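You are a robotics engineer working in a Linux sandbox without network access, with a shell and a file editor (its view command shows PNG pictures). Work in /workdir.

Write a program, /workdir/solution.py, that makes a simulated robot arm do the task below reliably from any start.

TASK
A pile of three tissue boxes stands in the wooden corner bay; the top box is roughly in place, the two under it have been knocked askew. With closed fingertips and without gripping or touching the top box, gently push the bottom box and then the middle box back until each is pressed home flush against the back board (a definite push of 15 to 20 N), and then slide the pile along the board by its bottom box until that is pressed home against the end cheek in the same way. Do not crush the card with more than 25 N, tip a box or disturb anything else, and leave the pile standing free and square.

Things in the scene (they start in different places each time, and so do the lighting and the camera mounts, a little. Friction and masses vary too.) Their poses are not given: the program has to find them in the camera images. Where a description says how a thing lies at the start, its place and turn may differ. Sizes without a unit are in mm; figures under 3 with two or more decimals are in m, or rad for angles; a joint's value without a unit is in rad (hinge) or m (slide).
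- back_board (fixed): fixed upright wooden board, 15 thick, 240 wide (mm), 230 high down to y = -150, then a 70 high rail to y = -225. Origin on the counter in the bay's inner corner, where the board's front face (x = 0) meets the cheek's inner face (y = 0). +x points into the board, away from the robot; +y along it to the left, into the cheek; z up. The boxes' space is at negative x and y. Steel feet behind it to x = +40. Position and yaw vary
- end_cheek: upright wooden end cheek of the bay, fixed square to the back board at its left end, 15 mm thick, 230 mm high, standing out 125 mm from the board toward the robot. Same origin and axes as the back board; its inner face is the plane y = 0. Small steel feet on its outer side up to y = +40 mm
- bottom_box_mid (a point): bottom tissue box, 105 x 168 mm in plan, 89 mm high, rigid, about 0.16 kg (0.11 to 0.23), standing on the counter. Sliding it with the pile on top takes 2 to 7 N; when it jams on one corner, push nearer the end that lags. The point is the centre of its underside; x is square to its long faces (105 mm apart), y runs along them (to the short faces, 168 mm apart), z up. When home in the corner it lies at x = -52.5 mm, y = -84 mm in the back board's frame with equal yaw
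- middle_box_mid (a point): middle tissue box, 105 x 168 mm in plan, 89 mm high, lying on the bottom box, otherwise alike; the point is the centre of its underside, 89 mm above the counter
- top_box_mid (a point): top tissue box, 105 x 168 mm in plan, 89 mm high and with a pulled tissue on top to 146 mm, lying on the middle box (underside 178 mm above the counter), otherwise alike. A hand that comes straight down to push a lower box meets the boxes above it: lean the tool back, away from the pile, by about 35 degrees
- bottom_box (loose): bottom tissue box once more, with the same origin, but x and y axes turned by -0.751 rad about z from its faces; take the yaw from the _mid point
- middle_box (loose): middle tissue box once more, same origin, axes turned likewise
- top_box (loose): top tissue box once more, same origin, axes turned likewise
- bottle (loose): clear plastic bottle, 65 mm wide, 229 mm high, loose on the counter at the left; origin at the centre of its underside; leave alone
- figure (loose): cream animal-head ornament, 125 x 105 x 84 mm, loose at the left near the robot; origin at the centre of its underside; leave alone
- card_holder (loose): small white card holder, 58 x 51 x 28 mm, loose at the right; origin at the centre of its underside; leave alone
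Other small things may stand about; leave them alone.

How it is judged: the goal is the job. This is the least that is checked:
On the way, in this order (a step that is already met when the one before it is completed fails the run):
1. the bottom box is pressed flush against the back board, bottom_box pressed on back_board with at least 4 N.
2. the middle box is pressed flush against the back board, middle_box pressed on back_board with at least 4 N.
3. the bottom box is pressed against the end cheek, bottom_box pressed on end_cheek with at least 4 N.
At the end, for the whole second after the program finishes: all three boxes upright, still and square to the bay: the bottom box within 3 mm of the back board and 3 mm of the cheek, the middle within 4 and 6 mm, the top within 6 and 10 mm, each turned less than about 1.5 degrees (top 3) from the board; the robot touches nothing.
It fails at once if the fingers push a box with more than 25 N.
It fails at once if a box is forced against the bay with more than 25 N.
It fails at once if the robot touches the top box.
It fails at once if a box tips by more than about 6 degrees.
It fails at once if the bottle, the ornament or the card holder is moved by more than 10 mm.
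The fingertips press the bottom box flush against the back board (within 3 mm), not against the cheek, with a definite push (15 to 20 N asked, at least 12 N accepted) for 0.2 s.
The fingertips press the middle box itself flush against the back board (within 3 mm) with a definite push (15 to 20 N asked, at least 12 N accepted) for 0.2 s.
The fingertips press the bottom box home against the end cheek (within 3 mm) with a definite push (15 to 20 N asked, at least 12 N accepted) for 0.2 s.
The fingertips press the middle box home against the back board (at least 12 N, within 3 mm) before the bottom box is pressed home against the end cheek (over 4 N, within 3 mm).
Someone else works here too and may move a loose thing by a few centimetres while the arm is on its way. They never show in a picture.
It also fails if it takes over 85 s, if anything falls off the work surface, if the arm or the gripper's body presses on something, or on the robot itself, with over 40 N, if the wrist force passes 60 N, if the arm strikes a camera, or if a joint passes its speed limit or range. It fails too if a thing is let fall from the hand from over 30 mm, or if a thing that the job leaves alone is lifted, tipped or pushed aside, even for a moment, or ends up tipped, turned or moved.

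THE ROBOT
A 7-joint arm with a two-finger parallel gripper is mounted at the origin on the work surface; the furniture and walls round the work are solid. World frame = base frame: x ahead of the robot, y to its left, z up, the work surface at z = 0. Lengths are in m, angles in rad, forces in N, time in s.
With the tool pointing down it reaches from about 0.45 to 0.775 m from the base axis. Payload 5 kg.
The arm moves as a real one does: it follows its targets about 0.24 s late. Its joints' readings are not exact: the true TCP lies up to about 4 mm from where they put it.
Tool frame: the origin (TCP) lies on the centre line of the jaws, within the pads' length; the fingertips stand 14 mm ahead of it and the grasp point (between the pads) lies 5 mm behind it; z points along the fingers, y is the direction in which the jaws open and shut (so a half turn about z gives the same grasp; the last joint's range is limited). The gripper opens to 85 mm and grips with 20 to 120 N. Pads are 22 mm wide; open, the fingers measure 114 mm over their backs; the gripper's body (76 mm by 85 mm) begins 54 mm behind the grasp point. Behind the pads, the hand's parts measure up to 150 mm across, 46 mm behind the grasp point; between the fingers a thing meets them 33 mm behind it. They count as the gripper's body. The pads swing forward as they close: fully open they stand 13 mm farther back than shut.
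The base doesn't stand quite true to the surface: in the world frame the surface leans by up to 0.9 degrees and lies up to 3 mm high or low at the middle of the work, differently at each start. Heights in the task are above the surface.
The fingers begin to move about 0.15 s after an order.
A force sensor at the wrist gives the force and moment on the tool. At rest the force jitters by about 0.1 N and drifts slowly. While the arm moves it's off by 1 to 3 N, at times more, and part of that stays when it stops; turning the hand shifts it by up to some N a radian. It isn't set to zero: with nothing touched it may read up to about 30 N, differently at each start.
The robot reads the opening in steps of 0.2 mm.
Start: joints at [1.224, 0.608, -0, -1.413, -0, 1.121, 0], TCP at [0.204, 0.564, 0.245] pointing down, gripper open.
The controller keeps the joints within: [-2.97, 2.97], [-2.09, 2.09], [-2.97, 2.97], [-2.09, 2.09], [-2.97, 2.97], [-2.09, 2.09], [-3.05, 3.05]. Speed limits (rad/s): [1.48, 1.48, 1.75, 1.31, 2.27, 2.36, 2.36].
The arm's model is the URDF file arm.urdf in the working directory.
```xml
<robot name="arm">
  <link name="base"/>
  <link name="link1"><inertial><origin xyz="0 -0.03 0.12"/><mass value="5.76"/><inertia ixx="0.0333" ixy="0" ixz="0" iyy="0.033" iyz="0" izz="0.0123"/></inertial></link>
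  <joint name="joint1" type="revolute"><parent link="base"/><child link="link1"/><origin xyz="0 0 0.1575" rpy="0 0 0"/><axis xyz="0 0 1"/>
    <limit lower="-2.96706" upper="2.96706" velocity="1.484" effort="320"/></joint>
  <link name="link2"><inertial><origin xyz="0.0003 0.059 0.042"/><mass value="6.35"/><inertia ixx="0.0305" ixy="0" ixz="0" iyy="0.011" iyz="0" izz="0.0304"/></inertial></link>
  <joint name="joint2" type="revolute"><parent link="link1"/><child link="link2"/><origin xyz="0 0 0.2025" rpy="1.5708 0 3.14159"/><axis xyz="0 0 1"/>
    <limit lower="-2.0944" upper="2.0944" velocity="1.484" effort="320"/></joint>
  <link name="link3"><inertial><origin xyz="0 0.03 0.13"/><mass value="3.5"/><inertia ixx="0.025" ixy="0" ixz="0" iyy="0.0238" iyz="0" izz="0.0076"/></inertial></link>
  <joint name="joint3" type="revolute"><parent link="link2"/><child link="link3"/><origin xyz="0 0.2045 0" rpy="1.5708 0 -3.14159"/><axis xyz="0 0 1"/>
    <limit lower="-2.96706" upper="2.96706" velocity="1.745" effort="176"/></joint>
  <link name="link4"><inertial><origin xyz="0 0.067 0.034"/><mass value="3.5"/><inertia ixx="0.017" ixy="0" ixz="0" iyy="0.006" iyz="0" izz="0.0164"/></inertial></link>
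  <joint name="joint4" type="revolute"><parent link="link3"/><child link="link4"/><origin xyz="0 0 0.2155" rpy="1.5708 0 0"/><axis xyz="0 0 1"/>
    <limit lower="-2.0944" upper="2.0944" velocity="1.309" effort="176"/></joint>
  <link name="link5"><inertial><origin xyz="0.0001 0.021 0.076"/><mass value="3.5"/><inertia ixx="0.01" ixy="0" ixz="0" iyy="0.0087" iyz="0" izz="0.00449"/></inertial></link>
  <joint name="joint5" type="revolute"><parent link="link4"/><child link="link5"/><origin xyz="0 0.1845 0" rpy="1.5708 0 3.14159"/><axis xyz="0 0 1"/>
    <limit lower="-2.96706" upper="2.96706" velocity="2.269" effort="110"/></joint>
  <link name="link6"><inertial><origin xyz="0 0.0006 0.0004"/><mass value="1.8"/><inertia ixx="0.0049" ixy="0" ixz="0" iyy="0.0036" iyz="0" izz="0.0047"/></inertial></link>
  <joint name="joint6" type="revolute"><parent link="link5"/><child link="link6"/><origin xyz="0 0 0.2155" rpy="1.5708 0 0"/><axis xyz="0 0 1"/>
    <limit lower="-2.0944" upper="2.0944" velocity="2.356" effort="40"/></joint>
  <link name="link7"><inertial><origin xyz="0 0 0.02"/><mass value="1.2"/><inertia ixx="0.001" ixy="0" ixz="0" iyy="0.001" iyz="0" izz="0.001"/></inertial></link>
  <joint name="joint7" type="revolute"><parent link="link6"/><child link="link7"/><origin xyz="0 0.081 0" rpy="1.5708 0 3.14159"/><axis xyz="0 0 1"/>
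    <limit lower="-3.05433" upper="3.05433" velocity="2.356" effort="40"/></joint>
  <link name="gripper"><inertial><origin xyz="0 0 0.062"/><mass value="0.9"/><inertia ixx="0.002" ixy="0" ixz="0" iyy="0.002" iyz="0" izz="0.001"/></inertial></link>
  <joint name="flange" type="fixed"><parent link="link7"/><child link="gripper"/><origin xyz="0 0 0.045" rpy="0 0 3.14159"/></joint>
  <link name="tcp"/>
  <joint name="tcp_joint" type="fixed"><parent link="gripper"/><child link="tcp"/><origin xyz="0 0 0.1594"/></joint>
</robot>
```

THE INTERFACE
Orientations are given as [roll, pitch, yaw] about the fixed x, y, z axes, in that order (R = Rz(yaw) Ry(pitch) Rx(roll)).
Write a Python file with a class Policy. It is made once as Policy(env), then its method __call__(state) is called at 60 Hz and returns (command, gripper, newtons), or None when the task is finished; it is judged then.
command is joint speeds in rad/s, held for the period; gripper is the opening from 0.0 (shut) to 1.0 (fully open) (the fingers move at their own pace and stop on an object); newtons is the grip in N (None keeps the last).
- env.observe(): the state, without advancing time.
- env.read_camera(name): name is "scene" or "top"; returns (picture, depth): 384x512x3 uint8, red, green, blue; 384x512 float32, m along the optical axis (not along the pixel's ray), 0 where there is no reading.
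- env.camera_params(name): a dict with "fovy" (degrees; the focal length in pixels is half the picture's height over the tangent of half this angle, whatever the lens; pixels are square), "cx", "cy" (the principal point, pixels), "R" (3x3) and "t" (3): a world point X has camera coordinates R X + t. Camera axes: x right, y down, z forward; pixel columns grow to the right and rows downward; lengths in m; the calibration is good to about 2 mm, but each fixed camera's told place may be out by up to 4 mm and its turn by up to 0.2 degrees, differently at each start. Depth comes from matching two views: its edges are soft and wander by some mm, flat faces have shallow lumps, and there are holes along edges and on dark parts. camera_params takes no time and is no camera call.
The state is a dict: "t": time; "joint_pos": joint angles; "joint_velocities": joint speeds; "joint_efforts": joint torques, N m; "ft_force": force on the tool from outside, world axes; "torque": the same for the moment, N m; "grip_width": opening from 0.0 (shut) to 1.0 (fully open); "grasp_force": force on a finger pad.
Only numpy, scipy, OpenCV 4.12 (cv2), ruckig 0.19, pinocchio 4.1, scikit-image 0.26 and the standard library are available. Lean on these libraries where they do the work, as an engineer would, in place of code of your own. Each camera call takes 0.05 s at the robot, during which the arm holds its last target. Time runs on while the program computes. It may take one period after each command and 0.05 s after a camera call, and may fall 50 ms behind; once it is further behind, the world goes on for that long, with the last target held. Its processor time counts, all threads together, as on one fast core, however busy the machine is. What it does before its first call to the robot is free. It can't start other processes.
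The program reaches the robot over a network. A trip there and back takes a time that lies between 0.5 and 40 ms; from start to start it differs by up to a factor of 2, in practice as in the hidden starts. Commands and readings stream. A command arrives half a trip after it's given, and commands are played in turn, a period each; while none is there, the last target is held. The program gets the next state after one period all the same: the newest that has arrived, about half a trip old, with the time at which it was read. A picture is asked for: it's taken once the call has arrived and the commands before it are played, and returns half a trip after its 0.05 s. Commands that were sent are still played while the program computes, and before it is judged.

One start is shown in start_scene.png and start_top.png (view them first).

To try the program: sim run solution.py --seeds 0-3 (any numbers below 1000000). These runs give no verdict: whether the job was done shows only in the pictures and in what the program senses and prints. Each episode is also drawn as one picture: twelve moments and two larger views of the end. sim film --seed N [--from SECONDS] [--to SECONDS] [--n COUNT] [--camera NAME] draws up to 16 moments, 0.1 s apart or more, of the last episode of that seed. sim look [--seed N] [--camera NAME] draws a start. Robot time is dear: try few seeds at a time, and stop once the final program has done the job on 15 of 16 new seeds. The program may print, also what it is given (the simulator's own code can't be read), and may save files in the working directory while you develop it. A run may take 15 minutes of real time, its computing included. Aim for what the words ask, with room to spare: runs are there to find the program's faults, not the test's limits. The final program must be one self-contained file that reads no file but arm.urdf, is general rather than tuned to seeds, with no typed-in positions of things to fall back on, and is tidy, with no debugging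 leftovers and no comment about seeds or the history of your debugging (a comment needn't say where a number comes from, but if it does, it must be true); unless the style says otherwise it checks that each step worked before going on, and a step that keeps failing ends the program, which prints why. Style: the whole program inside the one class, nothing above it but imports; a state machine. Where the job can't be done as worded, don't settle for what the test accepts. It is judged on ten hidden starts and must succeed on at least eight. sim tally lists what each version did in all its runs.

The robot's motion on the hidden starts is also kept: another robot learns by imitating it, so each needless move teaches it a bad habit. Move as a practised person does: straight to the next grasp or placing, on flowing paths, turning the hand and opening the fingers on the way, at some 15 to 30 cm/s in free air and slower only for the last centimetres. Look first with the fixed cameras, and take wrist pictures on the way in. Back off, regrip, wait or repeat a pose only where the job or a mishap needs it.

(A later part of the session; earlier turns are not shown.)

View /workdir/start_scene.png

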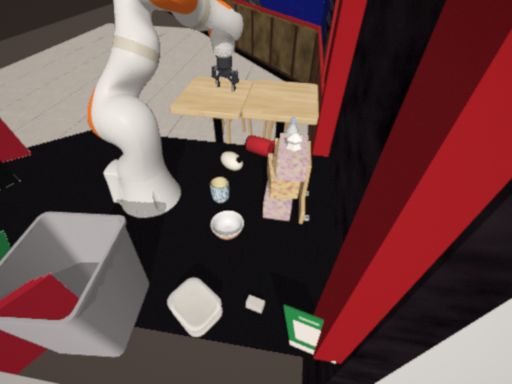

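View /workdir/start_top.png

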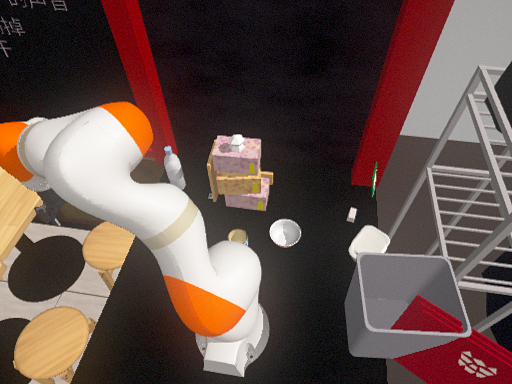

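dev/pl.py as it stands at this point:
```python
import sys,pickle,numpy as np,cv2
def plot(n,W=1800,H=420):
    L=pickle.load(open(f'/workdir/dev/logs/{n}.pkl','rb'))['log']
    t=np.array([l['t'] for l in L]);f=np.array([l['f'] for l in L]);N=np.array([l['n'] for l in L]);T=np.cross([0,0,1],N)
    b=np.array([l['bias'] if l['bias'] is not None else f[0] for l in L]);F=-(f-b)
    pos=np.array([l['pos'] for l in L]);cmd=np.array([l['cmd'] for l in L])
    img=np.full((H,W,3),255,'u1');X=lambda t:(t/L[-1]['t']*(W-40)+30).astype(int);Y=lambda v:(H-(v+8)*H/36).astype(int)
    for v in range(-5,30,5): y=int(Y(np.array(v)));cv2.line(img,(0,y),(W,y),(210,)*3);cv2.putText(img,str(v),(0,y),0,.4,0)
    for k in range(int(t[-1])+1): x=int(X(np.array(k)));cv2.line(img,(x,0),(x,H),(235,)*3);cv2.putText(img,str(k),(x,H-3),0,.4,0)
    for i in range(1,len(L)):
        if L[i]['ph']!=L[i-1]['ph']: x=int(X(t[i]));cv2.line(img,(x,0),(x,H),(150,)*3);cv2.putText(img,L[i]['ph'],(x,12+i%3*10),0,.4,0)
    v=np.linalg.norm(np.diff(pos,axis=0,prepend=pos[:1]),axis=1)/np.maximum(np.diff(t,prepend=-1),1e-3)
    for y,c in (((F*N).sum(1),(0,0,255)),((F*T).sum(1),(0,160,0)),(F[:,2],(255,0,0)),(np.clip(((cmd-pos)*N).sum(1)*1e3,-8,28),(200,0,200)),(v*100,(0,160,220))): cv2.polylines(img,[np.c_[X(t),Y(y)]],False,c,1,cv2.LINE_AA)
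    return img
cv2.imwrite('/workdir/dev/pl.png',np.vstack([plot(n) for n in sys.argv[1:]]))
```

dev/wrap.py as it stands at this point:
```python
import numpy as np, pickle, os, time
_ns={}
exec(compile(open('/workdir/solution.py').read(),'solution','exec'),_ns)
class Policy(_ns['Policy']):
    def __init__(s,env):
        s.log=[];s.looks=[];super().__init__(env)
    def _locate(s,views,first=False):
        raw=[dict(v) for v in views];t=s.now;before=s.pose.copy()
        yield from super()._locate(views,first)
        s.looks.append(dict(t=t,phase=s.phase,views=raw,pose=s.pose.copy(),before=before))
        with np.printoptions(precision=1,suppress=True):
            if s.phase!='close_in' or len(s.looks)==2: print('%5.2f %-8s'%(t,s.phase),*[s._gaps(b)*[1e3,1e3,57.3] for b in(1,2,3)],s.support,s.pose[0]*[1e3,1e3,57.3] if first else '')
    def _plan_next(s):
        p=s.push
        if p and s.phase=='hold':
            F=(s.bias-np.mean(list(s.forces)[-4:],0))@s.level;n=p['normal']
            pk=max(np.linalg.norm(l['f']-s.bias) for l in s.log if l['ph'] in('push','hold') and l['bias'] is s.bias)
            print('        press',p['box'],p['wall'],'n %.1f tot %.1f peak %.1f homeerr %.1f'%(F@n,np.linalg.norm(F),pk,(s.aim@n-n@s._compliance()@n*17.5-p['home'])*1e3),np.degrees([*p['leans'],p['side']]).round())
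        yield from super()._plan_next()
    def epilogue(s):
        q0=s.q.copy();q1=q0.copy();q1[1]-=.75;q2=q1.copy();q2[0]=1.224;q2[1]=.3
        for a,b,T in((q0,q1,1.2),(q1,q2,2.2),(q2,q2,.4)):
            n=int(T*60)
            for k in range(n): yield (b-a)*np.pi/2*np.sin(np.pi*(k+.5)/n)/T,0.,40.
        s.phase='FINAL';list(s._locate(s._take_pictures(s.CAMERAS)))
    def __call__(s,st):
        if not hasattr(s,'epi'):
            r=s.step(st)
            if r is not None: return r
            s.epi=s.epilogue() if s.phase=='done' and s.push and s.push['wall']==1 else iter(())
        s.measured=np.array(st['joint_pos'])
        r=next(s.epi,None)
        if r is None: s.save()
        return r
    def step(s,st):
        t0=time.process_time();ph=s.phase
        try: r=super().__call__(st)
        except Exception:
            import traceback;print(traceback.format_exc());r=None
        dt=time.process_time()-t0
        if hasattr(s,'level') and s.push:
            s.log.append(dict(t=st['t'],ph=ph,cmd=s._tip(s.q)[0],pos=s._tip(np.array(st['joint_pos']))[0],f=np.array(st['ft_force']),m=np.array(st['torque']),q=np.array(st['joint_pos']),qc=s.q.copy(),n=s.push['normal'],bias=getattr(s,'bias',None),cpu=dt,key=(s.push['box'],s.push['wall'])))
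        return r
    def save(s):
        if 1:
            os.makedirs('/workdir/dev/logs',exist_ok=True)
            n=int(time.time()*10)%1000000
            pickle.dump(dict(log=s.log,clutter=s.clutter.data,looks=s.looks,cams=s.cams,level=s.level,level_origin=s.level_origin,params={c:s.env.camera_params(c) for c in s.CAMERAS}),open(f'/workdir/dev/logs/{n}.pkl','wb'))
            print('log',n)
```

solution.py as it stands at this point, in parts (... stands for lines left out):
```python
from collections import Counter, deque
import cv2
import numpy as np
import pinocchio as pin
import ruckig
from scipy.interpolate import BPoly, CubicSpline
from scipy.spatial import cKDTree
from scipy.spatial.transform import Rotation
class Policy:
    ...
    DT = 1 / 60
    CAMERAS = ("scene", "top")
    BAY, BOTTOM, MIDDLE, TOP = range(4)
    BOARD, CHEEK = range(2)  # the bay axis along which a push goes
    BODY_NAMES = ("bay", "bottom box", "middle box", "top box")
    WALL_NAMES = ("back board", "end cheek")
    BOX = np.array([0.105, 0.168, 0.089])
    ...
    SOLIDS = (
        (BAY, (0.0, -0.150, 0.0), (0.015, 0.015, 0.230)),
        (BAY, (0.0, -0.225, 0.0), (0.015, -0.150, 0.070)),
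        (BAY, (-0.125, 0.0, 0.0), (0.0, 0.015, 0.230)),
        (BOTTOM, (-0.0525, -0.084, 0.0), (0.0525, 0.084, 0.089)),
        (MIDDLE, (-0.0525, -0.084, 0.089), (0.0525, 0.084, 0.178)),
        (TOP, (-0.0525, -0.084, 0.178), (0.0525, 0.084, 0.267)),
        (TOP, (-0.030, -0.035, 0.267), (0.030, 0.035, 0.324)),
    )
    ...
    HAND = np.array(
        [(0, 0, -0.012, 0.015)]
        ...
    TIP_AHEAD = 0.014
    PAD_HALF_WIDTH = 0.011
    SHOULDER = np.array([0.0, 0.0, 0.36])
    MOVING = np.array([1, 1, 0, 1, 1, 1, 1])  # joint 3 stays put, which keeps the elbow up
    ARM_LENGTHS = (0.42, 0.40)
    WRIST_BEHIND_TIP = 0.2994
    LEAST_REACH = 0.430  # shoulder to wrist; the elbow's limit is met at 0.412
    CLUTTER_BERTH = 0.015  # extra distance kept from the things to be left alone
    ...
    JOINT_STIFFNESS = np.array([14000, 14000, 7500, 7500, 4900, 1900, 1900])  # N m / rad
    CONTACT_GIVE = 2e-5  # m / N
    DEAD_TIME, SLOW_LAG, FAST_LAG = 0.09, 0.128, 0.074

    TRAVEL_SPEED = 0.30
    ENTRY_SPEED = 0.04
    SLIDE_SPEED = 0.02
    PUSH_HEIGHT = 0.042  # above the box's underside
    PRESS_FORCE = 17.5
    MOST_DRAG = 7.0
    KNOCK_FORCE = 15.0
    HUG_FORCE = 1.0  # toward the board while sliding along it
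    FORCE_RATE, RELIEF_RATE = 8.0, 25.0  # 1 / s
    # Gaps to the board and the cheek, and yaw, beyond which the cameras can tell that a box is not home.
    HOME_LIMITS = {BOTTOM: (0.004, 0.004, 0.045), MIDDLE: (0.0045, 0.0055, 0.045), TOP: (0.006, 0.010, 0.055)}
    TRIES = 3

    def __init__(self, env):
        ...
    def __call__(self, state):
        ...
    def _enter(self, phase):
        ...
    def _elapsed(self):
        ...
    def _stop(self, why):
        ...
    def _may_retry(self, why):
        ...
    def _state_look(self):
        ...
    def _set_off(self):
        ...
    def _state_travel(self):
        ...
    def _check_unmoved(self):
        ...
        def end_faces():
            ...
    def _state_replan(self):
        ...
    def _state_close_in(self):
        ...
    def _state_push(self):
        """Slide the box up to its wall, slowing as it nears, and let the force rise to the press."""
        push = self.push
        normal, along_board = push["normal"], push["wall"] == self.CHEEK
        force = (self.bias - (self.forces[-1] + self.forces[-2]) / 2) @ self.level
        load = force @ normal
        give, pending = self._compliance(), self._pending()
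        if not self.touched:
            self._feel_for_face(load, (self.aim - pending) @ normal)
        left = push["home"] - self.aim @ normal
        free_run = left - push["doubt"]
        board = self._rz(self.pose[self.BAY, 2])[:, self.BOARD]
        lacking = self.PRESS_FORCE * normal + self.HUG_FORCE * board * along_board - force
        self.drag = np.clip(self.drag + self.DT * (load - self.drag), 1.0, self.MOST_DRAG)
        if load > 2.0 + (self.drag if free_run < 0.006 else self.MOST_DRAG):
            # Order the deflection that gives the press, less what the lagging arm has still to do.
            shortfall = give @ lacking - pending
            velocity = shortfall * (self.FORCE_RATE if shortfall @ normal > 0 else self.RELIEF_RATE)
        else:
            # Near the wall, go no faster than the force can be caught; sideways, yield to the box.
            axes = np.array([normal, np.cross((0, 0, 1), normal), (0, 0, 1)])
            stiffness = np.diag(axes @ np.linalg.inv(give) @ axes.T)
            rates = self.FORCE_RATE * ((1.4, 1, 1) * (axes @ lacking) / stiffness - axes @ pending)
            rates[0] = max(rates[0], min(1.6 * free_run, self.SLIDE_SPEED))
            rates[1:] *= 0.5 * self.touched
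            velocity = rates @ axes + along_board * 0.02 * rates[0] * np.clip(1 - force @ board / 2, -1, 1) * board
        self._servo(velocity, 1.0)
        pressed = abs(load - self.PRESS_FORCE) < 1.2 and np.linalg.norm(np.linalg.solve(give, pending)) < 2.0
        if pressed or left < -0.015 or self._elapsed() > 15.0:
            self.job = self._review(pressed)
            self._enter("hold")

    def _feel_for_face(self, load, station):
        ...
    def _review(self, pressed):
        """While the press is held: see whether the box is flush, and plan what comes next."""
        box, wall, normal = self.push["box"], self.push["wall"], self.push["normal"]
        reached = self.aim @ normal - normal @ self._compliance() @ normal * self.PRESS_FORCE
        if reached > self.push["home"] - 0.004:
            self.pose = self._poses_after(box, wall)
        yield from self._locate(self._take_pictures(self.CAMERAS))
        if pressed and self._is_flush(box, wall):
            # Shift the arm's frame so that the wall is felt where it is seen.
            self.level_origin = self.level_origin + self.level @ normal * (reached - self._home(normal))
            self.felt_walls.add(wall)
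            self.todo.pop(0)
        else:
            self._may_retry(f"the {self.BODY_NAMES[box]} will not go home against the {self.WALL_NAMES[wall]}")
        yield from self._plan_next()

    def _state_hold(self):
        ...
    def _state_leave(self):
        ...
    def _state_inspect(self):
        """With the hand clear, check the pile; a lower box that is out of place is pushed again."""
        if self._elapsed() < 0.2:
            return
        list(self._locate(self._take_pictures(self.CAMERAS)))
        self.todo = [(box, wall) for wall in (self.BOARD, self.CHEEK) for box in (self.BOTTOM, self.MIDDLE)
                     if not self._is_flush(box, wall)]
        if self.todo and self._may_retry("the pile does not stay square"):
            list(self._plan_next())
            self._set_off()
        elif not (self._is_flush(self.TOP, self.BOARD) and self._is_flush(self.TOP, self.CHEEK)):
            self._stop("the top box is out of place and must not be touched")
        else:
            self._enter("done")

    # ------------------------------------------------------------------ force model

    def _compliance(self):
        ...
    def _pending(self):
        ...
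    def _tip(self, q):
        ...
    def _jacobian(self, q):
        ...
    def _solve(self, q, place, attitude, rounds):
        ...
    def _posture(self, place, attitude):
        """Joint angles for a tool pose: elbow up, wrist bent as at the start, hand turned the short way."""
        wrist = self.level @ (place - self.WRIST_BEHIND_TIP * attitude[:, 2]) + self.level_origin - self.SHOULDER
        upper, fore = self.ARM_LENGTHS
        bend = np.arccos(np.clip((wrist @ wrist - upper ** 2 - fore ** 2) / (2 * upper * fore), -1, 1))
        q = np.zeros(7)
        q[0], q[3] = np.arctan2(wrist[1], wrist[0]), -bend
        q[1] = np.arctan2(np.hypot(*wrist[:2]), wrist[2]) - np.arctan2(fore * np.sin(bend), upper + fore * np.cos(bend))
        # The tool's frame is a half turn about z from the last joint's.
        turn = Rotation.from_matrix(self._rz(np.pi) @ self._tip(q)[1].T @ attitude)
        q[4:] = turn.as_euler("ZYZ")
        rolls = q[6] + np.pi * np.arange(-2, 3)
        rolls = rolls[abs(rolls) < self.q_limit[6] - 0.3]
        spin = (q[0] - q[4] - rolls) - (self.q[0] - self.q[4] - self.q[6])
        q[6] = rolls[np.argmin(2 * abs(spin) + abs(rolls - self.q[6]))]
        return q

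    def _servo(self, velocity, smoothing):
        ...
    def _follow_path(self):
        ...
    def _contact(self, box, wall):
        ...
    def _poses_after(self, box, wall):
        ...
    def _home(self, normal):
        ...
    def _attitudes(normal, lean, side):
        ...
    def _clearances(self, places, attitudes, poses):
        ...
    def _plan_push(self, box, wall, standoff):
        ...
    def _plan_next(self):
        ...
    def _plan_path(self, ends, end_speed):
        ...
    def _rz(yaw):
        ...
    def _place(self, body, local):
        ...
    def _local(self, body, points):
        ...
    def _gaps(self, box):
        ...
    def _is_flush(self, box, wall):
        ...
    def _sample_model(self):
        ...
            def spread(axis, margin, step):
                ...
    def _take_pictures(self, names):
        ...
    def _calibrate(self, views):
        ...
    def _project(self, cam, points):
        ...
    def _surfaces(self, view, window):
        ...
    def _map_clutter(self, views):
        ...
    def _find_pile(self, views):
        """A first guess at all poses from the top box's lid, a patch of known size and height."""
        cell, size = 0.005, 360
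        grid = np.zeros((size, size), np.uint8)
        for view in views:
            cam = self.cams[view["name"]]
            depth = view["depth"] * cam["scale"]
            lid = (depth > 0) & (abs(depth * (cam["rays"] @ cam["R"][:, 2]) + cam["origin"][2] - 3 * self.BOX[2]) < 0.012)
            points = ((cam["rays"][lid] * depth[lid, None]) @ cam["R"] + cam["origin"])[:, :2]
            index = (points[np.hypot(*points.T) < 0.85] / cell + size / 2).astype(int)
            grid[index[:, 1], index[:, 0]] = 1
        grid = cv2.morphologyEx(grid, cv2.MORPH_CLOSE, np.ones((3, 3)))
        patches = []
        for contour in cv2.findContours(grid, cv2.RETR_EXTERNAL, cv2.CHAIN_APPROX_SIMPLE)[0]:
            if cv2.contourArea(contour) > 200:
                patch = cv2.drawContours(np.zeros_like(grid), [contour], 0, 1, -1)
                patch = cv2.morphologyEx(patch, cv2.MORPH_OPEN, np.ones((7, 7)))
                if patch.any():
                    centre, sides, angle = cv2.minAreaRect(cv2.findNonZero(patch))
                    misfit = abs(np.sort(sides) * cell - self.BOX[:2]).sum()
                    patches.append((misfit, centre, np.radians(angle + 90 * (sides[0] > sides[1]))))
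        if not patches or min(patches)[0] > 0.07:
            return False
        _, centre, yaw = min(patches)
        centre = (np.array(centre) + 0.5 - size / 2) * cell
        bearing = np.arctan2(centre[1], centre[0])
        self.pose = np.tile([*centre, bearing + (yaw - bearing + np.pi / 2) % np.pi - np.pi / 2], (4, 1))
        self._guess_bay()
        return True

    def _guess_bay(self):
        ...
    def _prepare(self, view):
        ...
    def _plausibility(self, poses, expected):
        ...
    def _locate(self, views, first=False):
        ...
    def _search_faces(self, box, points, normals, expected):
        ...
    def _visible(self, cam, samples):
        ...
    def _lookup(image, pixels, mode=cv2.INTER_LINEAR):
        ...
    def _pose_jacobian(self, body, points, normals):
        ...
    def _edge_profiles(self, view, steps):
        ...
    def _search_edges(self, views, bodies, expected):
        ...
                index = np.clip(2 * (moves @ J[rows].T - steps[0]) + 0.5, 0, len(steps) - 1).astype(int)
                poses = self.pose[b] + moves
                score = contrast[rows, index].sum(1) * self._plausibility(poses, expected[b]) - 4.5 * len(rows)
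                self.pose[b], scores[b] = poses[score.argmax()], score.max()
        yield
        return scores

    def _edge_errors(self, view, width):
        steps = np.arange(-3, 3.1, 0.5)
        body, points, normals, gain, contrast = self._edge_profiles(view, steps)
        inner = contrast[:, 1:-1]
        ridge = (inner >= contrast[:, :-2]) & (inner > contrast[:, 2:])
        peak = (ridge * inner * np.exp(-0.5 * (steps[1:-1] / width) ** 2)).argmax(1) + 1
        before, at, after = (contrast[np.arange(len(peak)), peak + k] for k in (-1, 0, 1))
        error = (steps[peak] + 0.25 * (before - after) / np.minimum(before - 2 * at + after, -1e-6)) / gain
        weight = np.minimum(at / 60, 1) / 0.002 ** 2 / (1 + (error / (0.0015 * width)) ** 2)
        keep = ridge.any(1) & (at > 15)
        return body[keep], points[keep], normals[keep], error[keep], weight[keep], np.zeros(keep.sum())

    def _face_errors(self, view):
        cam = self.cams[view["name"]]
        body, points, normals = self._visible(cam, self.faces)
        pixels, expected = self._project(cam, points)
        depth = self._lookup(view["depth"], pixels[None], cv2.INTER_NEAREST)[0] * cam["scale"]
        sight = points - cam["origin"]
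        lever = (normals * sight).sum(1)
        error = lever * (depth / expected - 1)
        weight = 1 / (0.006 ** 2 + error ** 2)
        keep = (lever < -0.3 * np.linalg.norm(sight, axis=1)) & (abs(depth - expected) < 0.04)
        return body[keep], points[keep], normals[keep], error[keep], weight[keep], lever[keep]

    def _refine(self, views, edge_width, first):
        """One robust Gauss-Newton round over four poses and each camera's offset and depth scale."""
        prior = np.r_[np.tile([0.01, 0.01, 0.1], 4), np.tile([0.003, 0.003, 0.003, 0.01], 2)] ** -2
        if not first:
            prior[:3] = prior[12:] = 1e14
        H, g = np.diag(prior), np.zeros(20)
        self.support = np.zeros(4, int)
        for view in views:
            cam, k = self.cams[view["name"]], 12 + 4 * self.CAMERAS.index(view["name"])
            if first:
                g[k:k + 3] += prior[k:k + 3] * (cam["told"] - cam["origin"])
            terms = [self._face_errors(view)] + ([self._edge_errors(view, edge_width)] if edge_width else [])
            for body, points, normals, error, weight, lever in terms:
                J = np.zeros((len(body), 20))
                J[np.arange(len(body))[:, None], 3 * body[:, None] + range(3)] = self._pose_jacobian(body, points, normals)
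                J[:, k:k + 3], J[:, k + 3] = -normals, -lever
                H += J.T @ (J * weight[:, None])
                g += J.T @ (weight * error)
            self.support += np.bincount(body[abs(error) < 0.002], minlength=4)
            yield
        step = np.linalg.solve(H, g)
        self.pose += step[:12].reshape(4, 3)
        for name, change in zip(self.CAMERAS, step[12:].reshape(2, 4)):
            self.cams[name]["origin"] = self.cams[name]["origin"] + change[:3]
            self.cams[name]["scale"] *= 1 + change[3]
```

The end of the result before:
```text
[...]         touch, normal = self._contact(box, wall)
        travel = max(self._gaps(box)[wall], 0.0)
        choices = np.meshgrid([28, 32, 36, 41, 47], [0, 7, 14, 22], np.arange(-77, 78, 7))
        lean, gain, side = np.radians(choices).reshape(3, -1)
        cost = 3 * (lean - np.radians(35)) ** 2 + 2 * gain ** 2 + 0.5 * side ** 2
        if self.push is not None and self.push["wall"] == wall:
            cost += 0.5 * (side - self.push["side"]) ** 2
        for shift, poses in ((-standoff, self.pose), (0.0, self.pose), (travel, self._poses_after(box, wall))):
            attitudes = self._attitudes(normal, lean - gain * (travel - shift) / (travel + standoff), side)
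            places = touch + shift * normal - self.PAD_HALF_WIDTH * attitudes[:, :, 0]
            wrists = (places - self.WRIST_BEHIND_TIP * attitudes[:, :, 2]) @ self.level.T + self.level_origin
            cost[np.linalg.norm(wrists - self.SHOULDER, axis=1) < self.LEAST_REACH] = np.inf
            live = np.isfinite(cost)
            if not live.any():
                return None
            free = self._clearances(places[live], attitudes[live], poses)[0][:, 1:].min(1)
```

```bash
cd /workdir; python3 - <<'E'
s=open('dev/wrap.py').read()
s=s.replace("if s.phase!='close_in' or len(s.looks)==2: print","print")
s+='''
    def _map_clutter(s,v):
        super()._map_clutter(v); s.pose[1:3,:2]+=s._rz(s.pose[0,2])[:2,:2]@[.022,-.018]
    def _is_flush(s,b,w):
        if s.phase=='inspect' and not s.failures['the pile does not stay square'] and (b,w) in((2,1),(1,0)): return False
        return super()._is_flush(b,w)
'''
open('dev/inject.py','w').write(s)
E
sim run dev/inject.py --seeds 20-21 | grep -v printed; python3 dev/pl.py $(ls -t dev/logs | head -2 | sed s/.pkl//)
```

View /workdir/dev/pl.png

```text
seed 20: ran (51.53 s, 0.48 s of it while the program computed)
  peaks (forces smoothed over 0.04 s; joint_speed as a share of its limit): {'wrist_N': 17.37, 'joint_speed': 0.78}
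     0.00 look     [36.7 64.4 11.3] [27.1 15.4 -3.9] [0.8 4.9 0.4] [181 132 139 173] [635.6 191.8  -5.5]
     3.56 close_in [36.9 64.5 10.9] [27.5 16.  -3.6] [0.7 5.8 0.3] [110  34  50  68] 
     3.81 replan   [36.9 64.6 11.4] [27.3 15.6 -3.8] [0.9 5.  0.4] [145 108 124 177] 
     5.48 close_in [37.5 64.3 11.6] [27.9 15.7 -3.1] [0.7 6.1 0.2] [116  37  48  67] 
    11.66 hold     [ 0.8 74.3  0.9] [ 3.2 22.1 -0.9] [ 0.9 10.1  1.5] [ 92  94 104 165] 
            press 1 0 n 16.9 tot 16.9 peak 17.0 homeerr 0.5 [27. 41. 42.]
    13.53 close_in [ 1.9 74.3  1.8] [ 5.2 23.4  0.4] [ 0.9 10.9  1.4] [73 47 37 74] 
    17.27 hold     [ 0.5 74.4  0.8] [ 0.2 20.3  0.6] [1.2 9.  1.9] [103 116  92 166] 
            press 2 0 n 17.1 tot 17.1 peak 17.2 homeerr -0.0 [34. 41. 49.]
    21.14 close_in [-0.5 72.2  0.2] [ 0.8 21.8  1.3] [1.3 9.8 1.9] [62 34 33 73] 
    29.38 hold     [ 1.1 -1.5  0.5] [ 1.2 -1.   0.9] [ 2.  -2.5 -0.1] [128  41  70 127] 
            press 1 1 n 17.0 tot 17.1 peak 17.2 homeerr 2.0 [47. 47. 21.]
    31.23 inspect  [ 0.9 -1.9  0.5] [ 0.8 -0.3  0.7] [ 2.2 -2.1  0.1] [113  41  65 156] 
    34.57 close_in [ 1.1 -1.6  0.3] [ 1.7 -0.9  1.1] [ 2.2 -1.2 -0. ] [91 40 46 79] 
    37.90 hold     [ 1.1 -2.   0.7] [ 0.5 -1.8  0.5] [ 2.3 -2.   0.3] [134  99  84 175] 
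            press 1 0 n 17.1 tot 17.1 peak 17.2 homeerr -0.1 [34. 41. 28.]
    41.58 close_in [ 1.1 -2.   0.7] [ 1.6 -1.8 -0.5] [ 2.  -1.5  0.2] [72  0  4 58] 
    44.22 hold     [ 0.8 -2.   0.7] [ 1.8 -2.  -1.9] [ 2.  -2.6  0.2] [98 16 17 90] 
            press 2 1 n 16.9 tot 17.0 peak 17.2 homeerr -0.3 [47. 47.  0.]
    46.02 inspect  [ 0.1 -2.   1.5] [ 1.1 -2.  -2.5] [ 2.1 -2.6  0.2] [90 17 16 94] 
    46.02 FINAL    [ 0.9 -1.8  0.5] [ 0.3 -1.8  0.1] [ 2.3 -2.2  0.1] [146 104  97 177] 
    log 176529
seed 21: ran (49.37 s, 0.72 s of it while the program computed)
  peaks (forces smoothed over 0.04 s; joint_speed as a share of its limit): {'wrist_N': 17.63, 'joint_speed': 0.78}
     0.00 look     [34.1 43.1 -8.2] [23.4 14.4  3.4] [1.1 4.8 0.3] [142 138 113 146] [702.  174.3 -12.8]
     3.92 close_in [33.6 43.6 -8.3] [27.2 14.   4.9] [ 3.  5. -0.] [90 52 43 80] 
     4.19 replan   [33.7 43.1 -8.2] [24.2 14.5  3. ] [ 2.   5.  -0.1] [139 125 112 172] 
     5.83 close_in [33.5 43.5 -8.6] [27.4 14.1  5.1] [ 2.7  4.9 -0.3] [94 56 41 84] 
    11.56 hold     [ 2.  35.2  0.4] [7.4 9.3 6.6] [ 2.   2.8 -0. ] [ 94  89  79 132] 
            press 1 0 n 17.2 tot 17.2 peak 17.4 homeerr -1.0 [41. 41. 35.]
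    13.47 close_in [ 2.2 35.6  0.3] [12.5  8.5  8.8] [ 2.9  1.7 -0.1] [78 50 34 79] 
    17.75 hold     [ 0.9 35.2 -0.1] [ 0.7 15.5  0.1] [1.2 7.6 0. ] [116 114  92 160] 
            press 2 0 n 17.2 tot 17.3 peak 17.4 homeerr 0.3 [47. 47. 21.]
    21.59 close_in [ 1.1 35.2 -0.1] [ 4.7 15.6  1.9] [ 2.1  6.9 -0.6] [80 26 45 89] 
    26.50 hold     [ 0.7 -1.4  0.1] [ 1.2 -2.1 -1.2] [ 1.5 -1.8 -0.7] [115  26  53 127] 
            press 1 1 n 17.1 tot 17.2 peak 17.3 homeerr 0.7 [47. 47. 21.]
    28.35 inspect  [ 0.7 -0.6 -0.6] [ 1.1 -0.9 -1.1] [ 1.7 -1.6 -0.4] [124  31  53 130] 
    31.78 close_in [ 1.1  0.1 -0.7] [ 3.8 -1.7  0.7] [ 2.3 -0.8 -0.3] [89 27 39 87] 
    35.30 hold     [ 1.1 -0.3 -0.2] [ 0.6 -0.3 -0.5] [ 1.4 -0.8 -0.3] [108  68  77 146] 
            press 1 0 n 17.1 tot 17.1 peak 17.5 homeerr 0.2 [40. 47. 14.]
    39.04 close_in [7.9 4.  5.6] [8.5 1.5 4.1] [ 2.  -0.8 -0.2] [81  5 16 70] 
    41.91 hold     [-0.3 -0.9  0.3] [ 0.7 -3.7 -1.6] [ 1.7 -2.  -0.4] [114  20  14 104] 
            press 2 1 n 17.2 tot 17.3 peak 17.3 homeerr 0.1 [47. 47.  0.]
    43.73 inspect  [ 0.8 -0.8 -0.4] [ 0.6 -2.4 -1.8] [ 1.7 -1.8 -0.5] [124  19  27 117] 
    43.73 FINAL    [ 0.6 -0.2 -0.5] [ 1.7 -0.5 -0.5] [ 1.2 -1.2 -0.5] [134  83  98 170] 
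    log 176522
seed 20 drawn, picture: /workdir/pics/film_27_20.png
seed 21 drawn, picture: /workdir/pics/film_27_21.png
2 run
```

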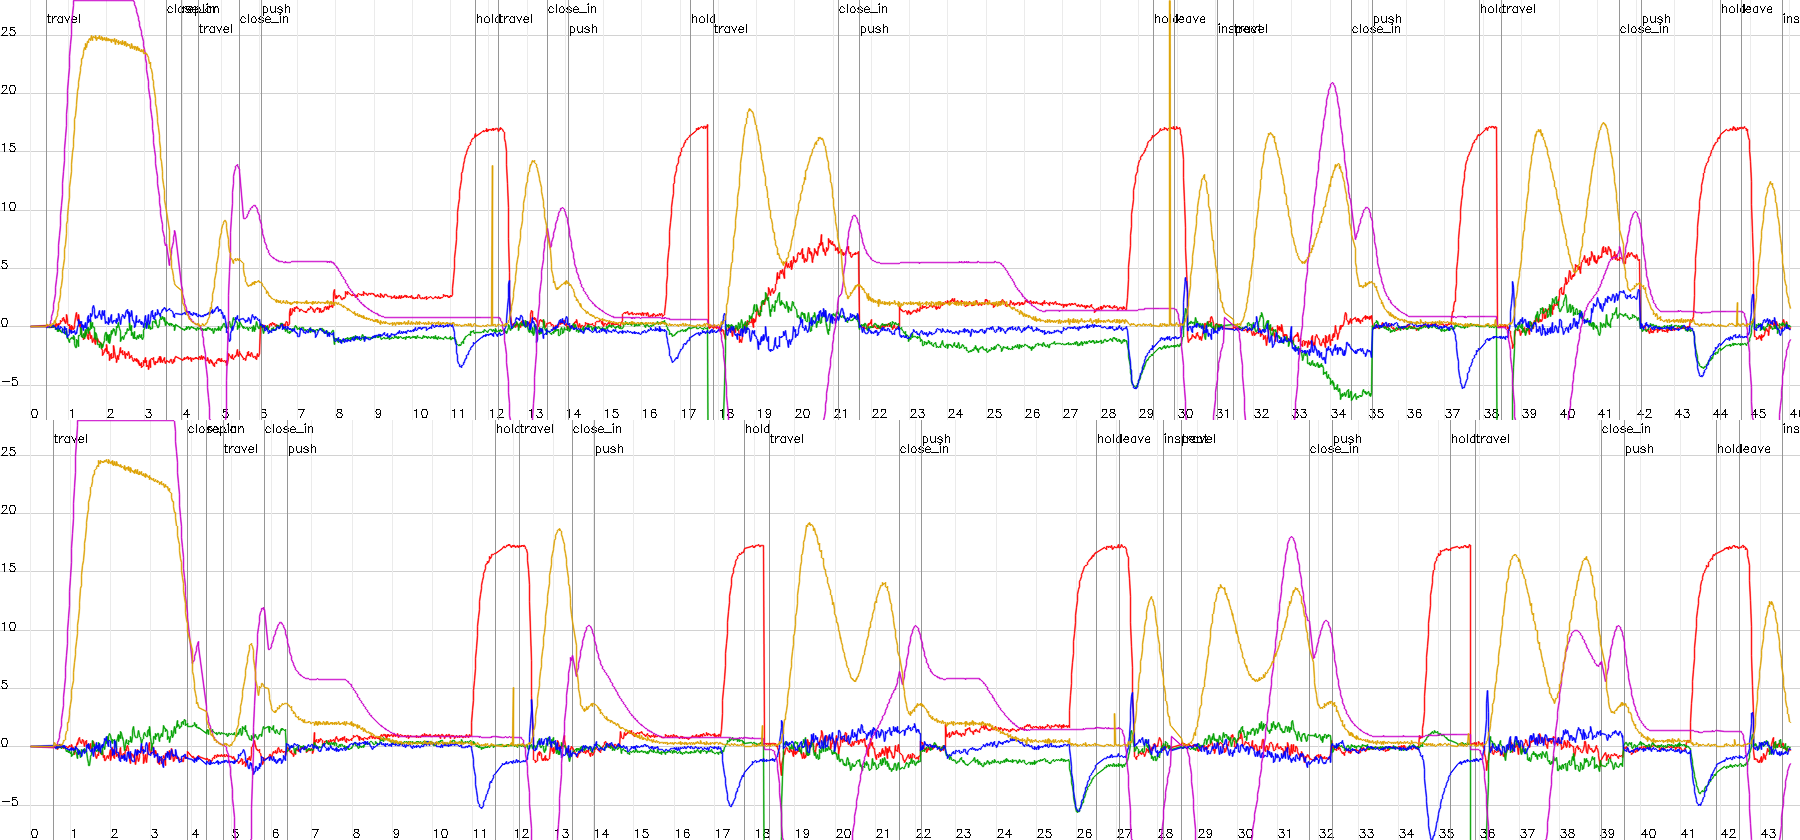

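```bash
cd /workdir; python3 - <<'E'
s=open('solution.py').read()
def rep(a,b):
    global s
    assert s.count(a)==1,(s.count(a),a)
    s=s.replace(a,b)
rep("    MOST_DRAG = 7.0\n    KNOCK_FORCE = 15.0\n","    MOST_DRAG = 9.0  # the most that sliding the pile is taken to need\n    KNOCK_FORCE = 15.0  # a jump in force that means a collision on the way\n")
rep("""            self.felt_walls.add(wall)
""","""            self.felt_walls.add(wall)
            load = (self.bias - self.forces[-1]) @ self.level @ normal
            print(f"The {self.BODY_NAMES[box]} is pressed on the {self.WALL_NAMES[wall]} with {load:.1f} N")
""")
rep("""must not be touched")
        else:
""","""must not be touched")
        else:
            for box in self.HOME_LIMITS:
                board, cheek, yaw = self._gaps(box) * (1000, 1000, 180 / np.pi)
                print(f"The {self.BODY_NAMES[box]} is seen {board:.1f} mm from the board, "
                      f"{cheek:.1f} mm from the cheek, turned {yaw:.1f} degrees")
""")
rep('''        """Slide the box up to its wall, slowing as it nears, and let the force rise to the press."""
''','''        """Slide the box up to its wall, slowing as it nears, and let the force rise to the press.

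        The wall is expected at push["home"] along the push, and at the earliest push["doubt"] before that.
        """
''')
rep("        q[1] = np.arctan2(np.hypot(*wrist[:2]), wrist[2]) - np.arctan2(fore * np.sin(bend), upper + fore * np.cos(bend))\n","        q[1] = np.arctan2(np.hypot(*wrist[:2]), wrist[2])\n        q[1] -= np.arctan2(fore * np.sin(bend), upper + fore * np.cos(bend))\n")
rep("""            lid = (depth > 0) & (abs(depth * (cam["rays"] @ cam["R"][:, 2]) + cam["origin"][2] - 3 * self.BOX[2]) < 0.012)
""","""            height = depth * (cam["rays"] @ cam["R"][:, 2]) + cam["origin"][2]
            lid = (depth > 0) & (abs(height - 3 * self.BOX[2]) < 0.012)
""")
rep("""                J[np.arange(len(body))[:, None], 3 * body[:, None] + range(3)] = self._pose_jacobian(body, points, normals)
""","""                columns = 3 * body[:, None] + range(3)
                np.put_along_axis(J, columns, self._pose_jacobian(body, points, normals), 1)
""")
rep("""            self.support += np.bincount""","""            # Per body, the number of samples of the last kind (edges, when used) that fit closely.
            self.support += np.bincount""")
rep("""    def _edge_errors(self, view, width):
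""",'''    def _edge_errors(self, view, width):
        """Offsets from the model's edges to the nearby ridges of colour contrast, with robust weights."""
''')
rep("""    def _face_errors(self, view):
""",'''    def _face_errors(self, view):
        """Offsets from the model's faces to the measured depth, with robust weights."""
''')
open('solution.py','w').write(s)
E
awk 'length>120{print FILENAME": "FNR}' solution.py; sed -n 432,520p solution.py; md5sum solution.py; sim run solution.py --seeds 100-107 | grep -v -E "printed"
```

```text
solution.py: 455
solution.py: 474
            yield
        best = cost.argmin()
        leans = np.array([lean[best] - gain[best], lean[best]])
        attitude = self._attitudes(normal, leans, side[[best, best]])[0]
        entry = touch - standoff * normal
        posture = self._posture(entry - self.PAD_HALF_WIDTH * attitude[:, 0], attitude)
        self.push = dict(box=box, wall=wall, normal=normal, entry=entry, touch=touch, home=self._home(normal),
                         doubt=0.0015 if wall in self.felt_walls else 0.010, side=side[best], leans=leans,
                         stations=touch @ normal + np.array([-standoff, travel]),
                         flip=attitude.T @ self._tip(posture)[1])
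        return posture

    def _plan_next(self):
        """Plan the way to the next push, or away from the pile if none is left."""
        last, self.path = self.push, None
        start, held = self._tip(self.q)
        back = np.zeros(3) if last is None else -0.012 * last["normal"]
        leaving = self._solve(self.q, start + back, held, 3)
        if self.todo:
            goal = yield from self._plan_push(*self.todo[0], 0.045 if last is None else 0.025)
            if goal is None:
                return
            place, attitude = self._tip(goal)
            arriving = self._solve(goal, place - 0.010 * self.push["normal"] + (0, 0, 0.02 * (last is None)), attitude, 3)
        else:
            arriving = goal = self._solve(self.q, start + 5 * back + (0, 0, 0.04), held, 6)
        yield from self._plan_path(np.array([self.q, leaving, arriving, goal]), self.ENTRY_SPEED if self.todo else 0.0)

    def _plan_path(self, ends, end_speed):
        """Shape a joint-space Bezier curve with given end legs into a short, smooth and clear path."""
        knots = np.vstack([ends[0], np.linspace(ends[1], ends[2], 6), ends[3]])
        u = np.linspace(0, 1, 21)
        basis = BPoly(np.eye(8)[:, None], [0, 1])(u)
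        bending = 0.05 * np.kron(np.diff(np.eye(8), 2, axis=0), np.diag([3, 3, 3, 3, 1, 1.5, 1]))
        wandering = np.vstack([np.diff(np.eye(len(u)), axis=0), 5 * np.diff(np.eye(len(u)), 2, axis=0)])
        for rounds in range(21):
            joints = basis @ knots
            places, attitudes = (np.array(part) for part in zip(*map(self._tip, joints)))
            free, aways, levers = self._clearances(places, attitudes, self.pose)
            wanted = np.minimum(np.minimum(free[0] + 0.12 * u[:, None], free[-1] + 0.12 * (1 - u[:, None])), 0.032)
            if rounds == 20 or (rounds >= 6 and (free - wanted).min() > -0.008):
                break
            J = np.einsum("nij,nk->nikj", np.array([self._jacobian(q) * self.MOVING for q in joints]), basis).reshape(len(u), 6, -1)
            tight = free < wanted
            over = (abs(knots) > self.q_limit - 0.03).ravel()
            rows = [bending, np.tensordot(wandering, J[:, :3], 1).reshape(-1, knots.size),
                    4 * (np.dstack([aways, np.cross(levers, aways)]) @ J)[tight], 3 * np.eye(knots.size)[over]]
            errors = [bending @ knots.ravel(), (wandering @ places).ravel(), 4 * (free - wanted)[tight],
                      3 * (knots - np.sign(knots) * (self.q_limit - 0.029)).ravel()[over]]
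            A = np.vstack(rows)[:, 14:-14]
            step = np.linalg.solve(A.T @ A + 0.003 * np.eye(28), -A.T @ np.concatenate(errors))
            knots[2:-2] += step.reshape(4, 7) * min(1.0, 3 / (rounds + 1))
            yield
        if (free - wanted).min() < -0.025:
            return
        # The path's parameter is its duration at full speed, of the fingertips or of the joints.
        joints = BPoly(knots[:, None], [0, 1])(np.linspace(0, 1, 81))
        strides = np.linalg.norm(np.diff([self._tip(q)[0] for q in joints], axis=0), axis=1)
        seconds = np.hypot(strides / self.TRAVEL_SPEED,
                           np.linalg.norm(np.diff(joints, axis=0) / (0.8 * self.model.velocityLimit), axis=1))
        self.path = CubicSpline(np.r_[0, np.cumsum(seconds)], joints)
        request = ruckig.InputParameter(1)
        request.current_position, request.target_position = [0.0], [seconds.sum()]
        request.target_velocity = [min(end_speed * seconds[-1] / strides[-1], 1.0)]
        request.max_velocity, request.max_acceleration, request.max_jerk = [1.0], [1.8], [8.0]
        self.timing, self.clock = ruckig.Trajectory(1), 0.0
        ruckig.Ruckig(1).calculate(request, self.timing)

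    # ------------------------------------------------------------------ scene model

    @staticmethod
    def _rz(yaw):
        c, s = np.cos(yaw), np.sin(yaw)
        return np.array([[c, -s, 0.0], [s, c, 0.0], [0.0, 0.0, 1.0]])

    def _place(self, body, local):
        x, y, yaw = self.pose[body]
        return np.asarray(local) @ self._rz(yaw).T + (x, y, 0.0)

    def _local(self, body, points):
        x, y, yaw = self.pose[body]
        return (np.asarray(points) - (x, y, 0.0)) @ self._rz(yaw)

    def _gaps(self, box):
        """How far a box is from home: from the board, from the cheek, and in yaw."""
        centre = self._local(self.BAY, (*self.pose[box, :2], 0.0))
        return np.r_[-centre[:2] - self.BOX[:2] / 2, self.pose[box, 2] - self.pose[self.BAY, 2]]

    def _is_flush(self, box, wall):
150e00950f2b09e14e8ad90bacedf1a1  solution.py
seed 100: ran (29.9 s, 0.62 s of it while the program computed)
  peaks (forces smoothed over 0.04 s; joint_speed as a share of its limit): {'wrist_N': 17.34, 'joint_speed': 0.51}
    The bottom box is pressed on the back board with 17.2 N
    The middle box is pressed on the back board with 17.1 N
    The bottom box is pressed on the end cheek with 17.1 N
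    The bottom box is seen 0.6 mm from the board, -1.1 mm from the cheek, turned 0.8 degrees
    The middle box is seen 2.1 mm from the board, -2.6 mm from the cheek, turned 0.3 degrees
    The top box is seen 2.2 mm from the board, -1.3 mm from the cheek, turned 0.4 degrees
seed 101: ran (30.93 s, 0.55 s of it while the program computed)
  peaks (forces smoothed over 0.04 s; joint_speed as a share of its limit): {'wrist_N': 16.86, 'joint_speed': 0.56}
    The bottom box is pressed on the back board with 16.6 N
    The middle box is pressed on the back board with 17.1 N
    The bottom box is pressed on the end cheek with 17.0 N
    The bottom box is seen 0.4 mm from the board, -1.2 mm from the cheek, turned 0.3 degrees
    The middle box is seen 0.7 mm from the board, -1.7 mm from the cheek, turned -0.2 degrees
    The top box is seen 0.9 mm from the board, -1.4 mm from the cheek, turned -0.5 degrees
seed 102: ran (28.2 s, 0.33 s of it while the program computed)
  peaks (forces smoothed over 0.04 s; joint_speed as a share of its limit): {'wrist_N': 17.02, 'joint_speed': 0.53}
    The bottom box is pressed on the back board with 16.9 N
    The middle box is pressed on the back board with 17.2 N
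    The bottom box is pressed on the end cheek with 17.0 N
    The bottom box is seen 0.6 mm from the board, -0.7 mm from the cheek, turned 1.1 degrees
    The middle box is seen -1.6 mm from the board, -1.3 mm from the cheek, turned 0.8 degrees
    The top box is seen 2.1 mm from the board, -0.5 mm from the cheek, turned 0.8 degrees
seed 103: ran (29.74 s, 0.48 s of it while the program computed)
  peaks (forces smoothed over 0.04 s; joint_speed as a share of its limit): {'wrist_N': 17.49, 'joint_speed': 0.48}
    The bottom box is pressed on the back board with 17.0 N
    The middle box is pressed on the back board with 17.4 N
    The bottom box is pressed on the end cheek with 17.1 N
    The bottom box is seen 1.6 mm from the board, 0.1 mm from the cheek, turned -0.6 degrees
    The middle box is seen 2.8 mm from the board, 0.3 mm from the cheek, turned -2.0 degrees
    The top box is seen 0.5 mm from the board, -0.1 mm from the cheek, turned -0.0 degrees
seed 104: ran (30.14 s, 0.42 s of it while the program computed)
  peaks (forces smoothed over 0.04 s; joint_speed as a share of its limit): {'wrist_N': 17.34, 'joint_speed': 0.56}
    The bottom box is pressed on the back board with 17.0 N
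    The middle box is pressed on the back board with 17.2 N
    The bottom box is pressed on the end cheek with 17.2 N
    The bottom box is seen 0.7 mm from the board, -0.6 mm from the cheek, turned 0.4 degrees
    The middle box is seen 1.4 mm from the board, -1.6 mm from the cheek, turned 0.2 degrees
    The top box is seen 0.8 mm from the board, -1.4 mm from the cheek, turned 0.1 degrees
seed 105: ran (32.84 s, 0.41 s of it while the program computed)
  peaks (forces smoothed over 0.04 s; joint_speed as a share of its limit): {'wrist_N': 17.26, 'joint_speed': 0.53}
    The bottom box is pressed on the back board with 16.8 N
    The middle box is pressed on the back board with 17.2 N
    The bottom box is pressed on the end cheek with 17.0 N
    The bottom box is seen 1.4 mm from the board, -0.9 mm from the cheek, turned 0.7 degrees
    The middle box is seen 2.2 mm from the board, -1.9 mm from the cheek, turned -0.0 degrees
    The top box is seen 1.3 mm from the board, -1.0 mm from the cheek, turned 0.1 degrees
seed 106: ran (30.45 s, 0.32 s of it while the program computed)
  peaks (forces smoothed over 0.04 s; joint_speed as a share of its limit): {'wrist_N': 17.25, 'joint_speed': 0.56}
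    The bottom box is pressed on the back board with 16.9 N
    The middle box is pressed on the back board with 17.4 N
    The bottom box is pressed on the end cheek with 17.0 N
    The bottom box is seen 0.4 mm from the board, 1.7 mm from the cheek, turned 0.3 degrees
    The middle box is seen 0.1 mm from the board, -0.4 mm from the cheek, turned -0.6 degrees
    The top box is seen 1.0 mm from the board, -1.3 mm from the cheek, turned -0.3 degrees
seed 107: ran (31.47 s, 0.36 s of it while the program computed)
  peaks (forces smoothed over 0.04 s; joint_speed as a share of its limit): {'wrist_N': 17.25, 'joint_speed': 0.55}
    The bottom box is pressed on the back board with 16.7 N
    The middle box is pressed on the back board with 16.9 N
    The bottom box is pressed on the end cheek with 17.1 N
    The bottom box is seen 0.4 mm from the board, -0.7 mm from the cheek, turned 0.1 degrees
    The middle box is seen -0.0 mm from the board, -2.3 mm from the cheek, turned -1.0 degrees
    The top box is seen 3.0 mm from the board, -0.4 mm from the cheek, turned 0.1 degrees
seed 100 drawn, picture: /workdir/pics/film_35_100.png
seed 101 drawn, picture: /workdir/pics/film_35_101.png
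seed 102 drawn, picture: /workdir/pics/film_35_102.png
seed 103 drawn, picture: /workdir/pics/film_35_103.png
seed 104 drawn, picture: /workdir/pics/film_35_104.png
seed 105 drawn, picture: /workdir/pics/film_35_105.png
seed 106 drawn, picture: /workdir/pics/film_35_106.png
seed 107 drawn, picture: /workdir/pics/film_35_107.png
8 run
```

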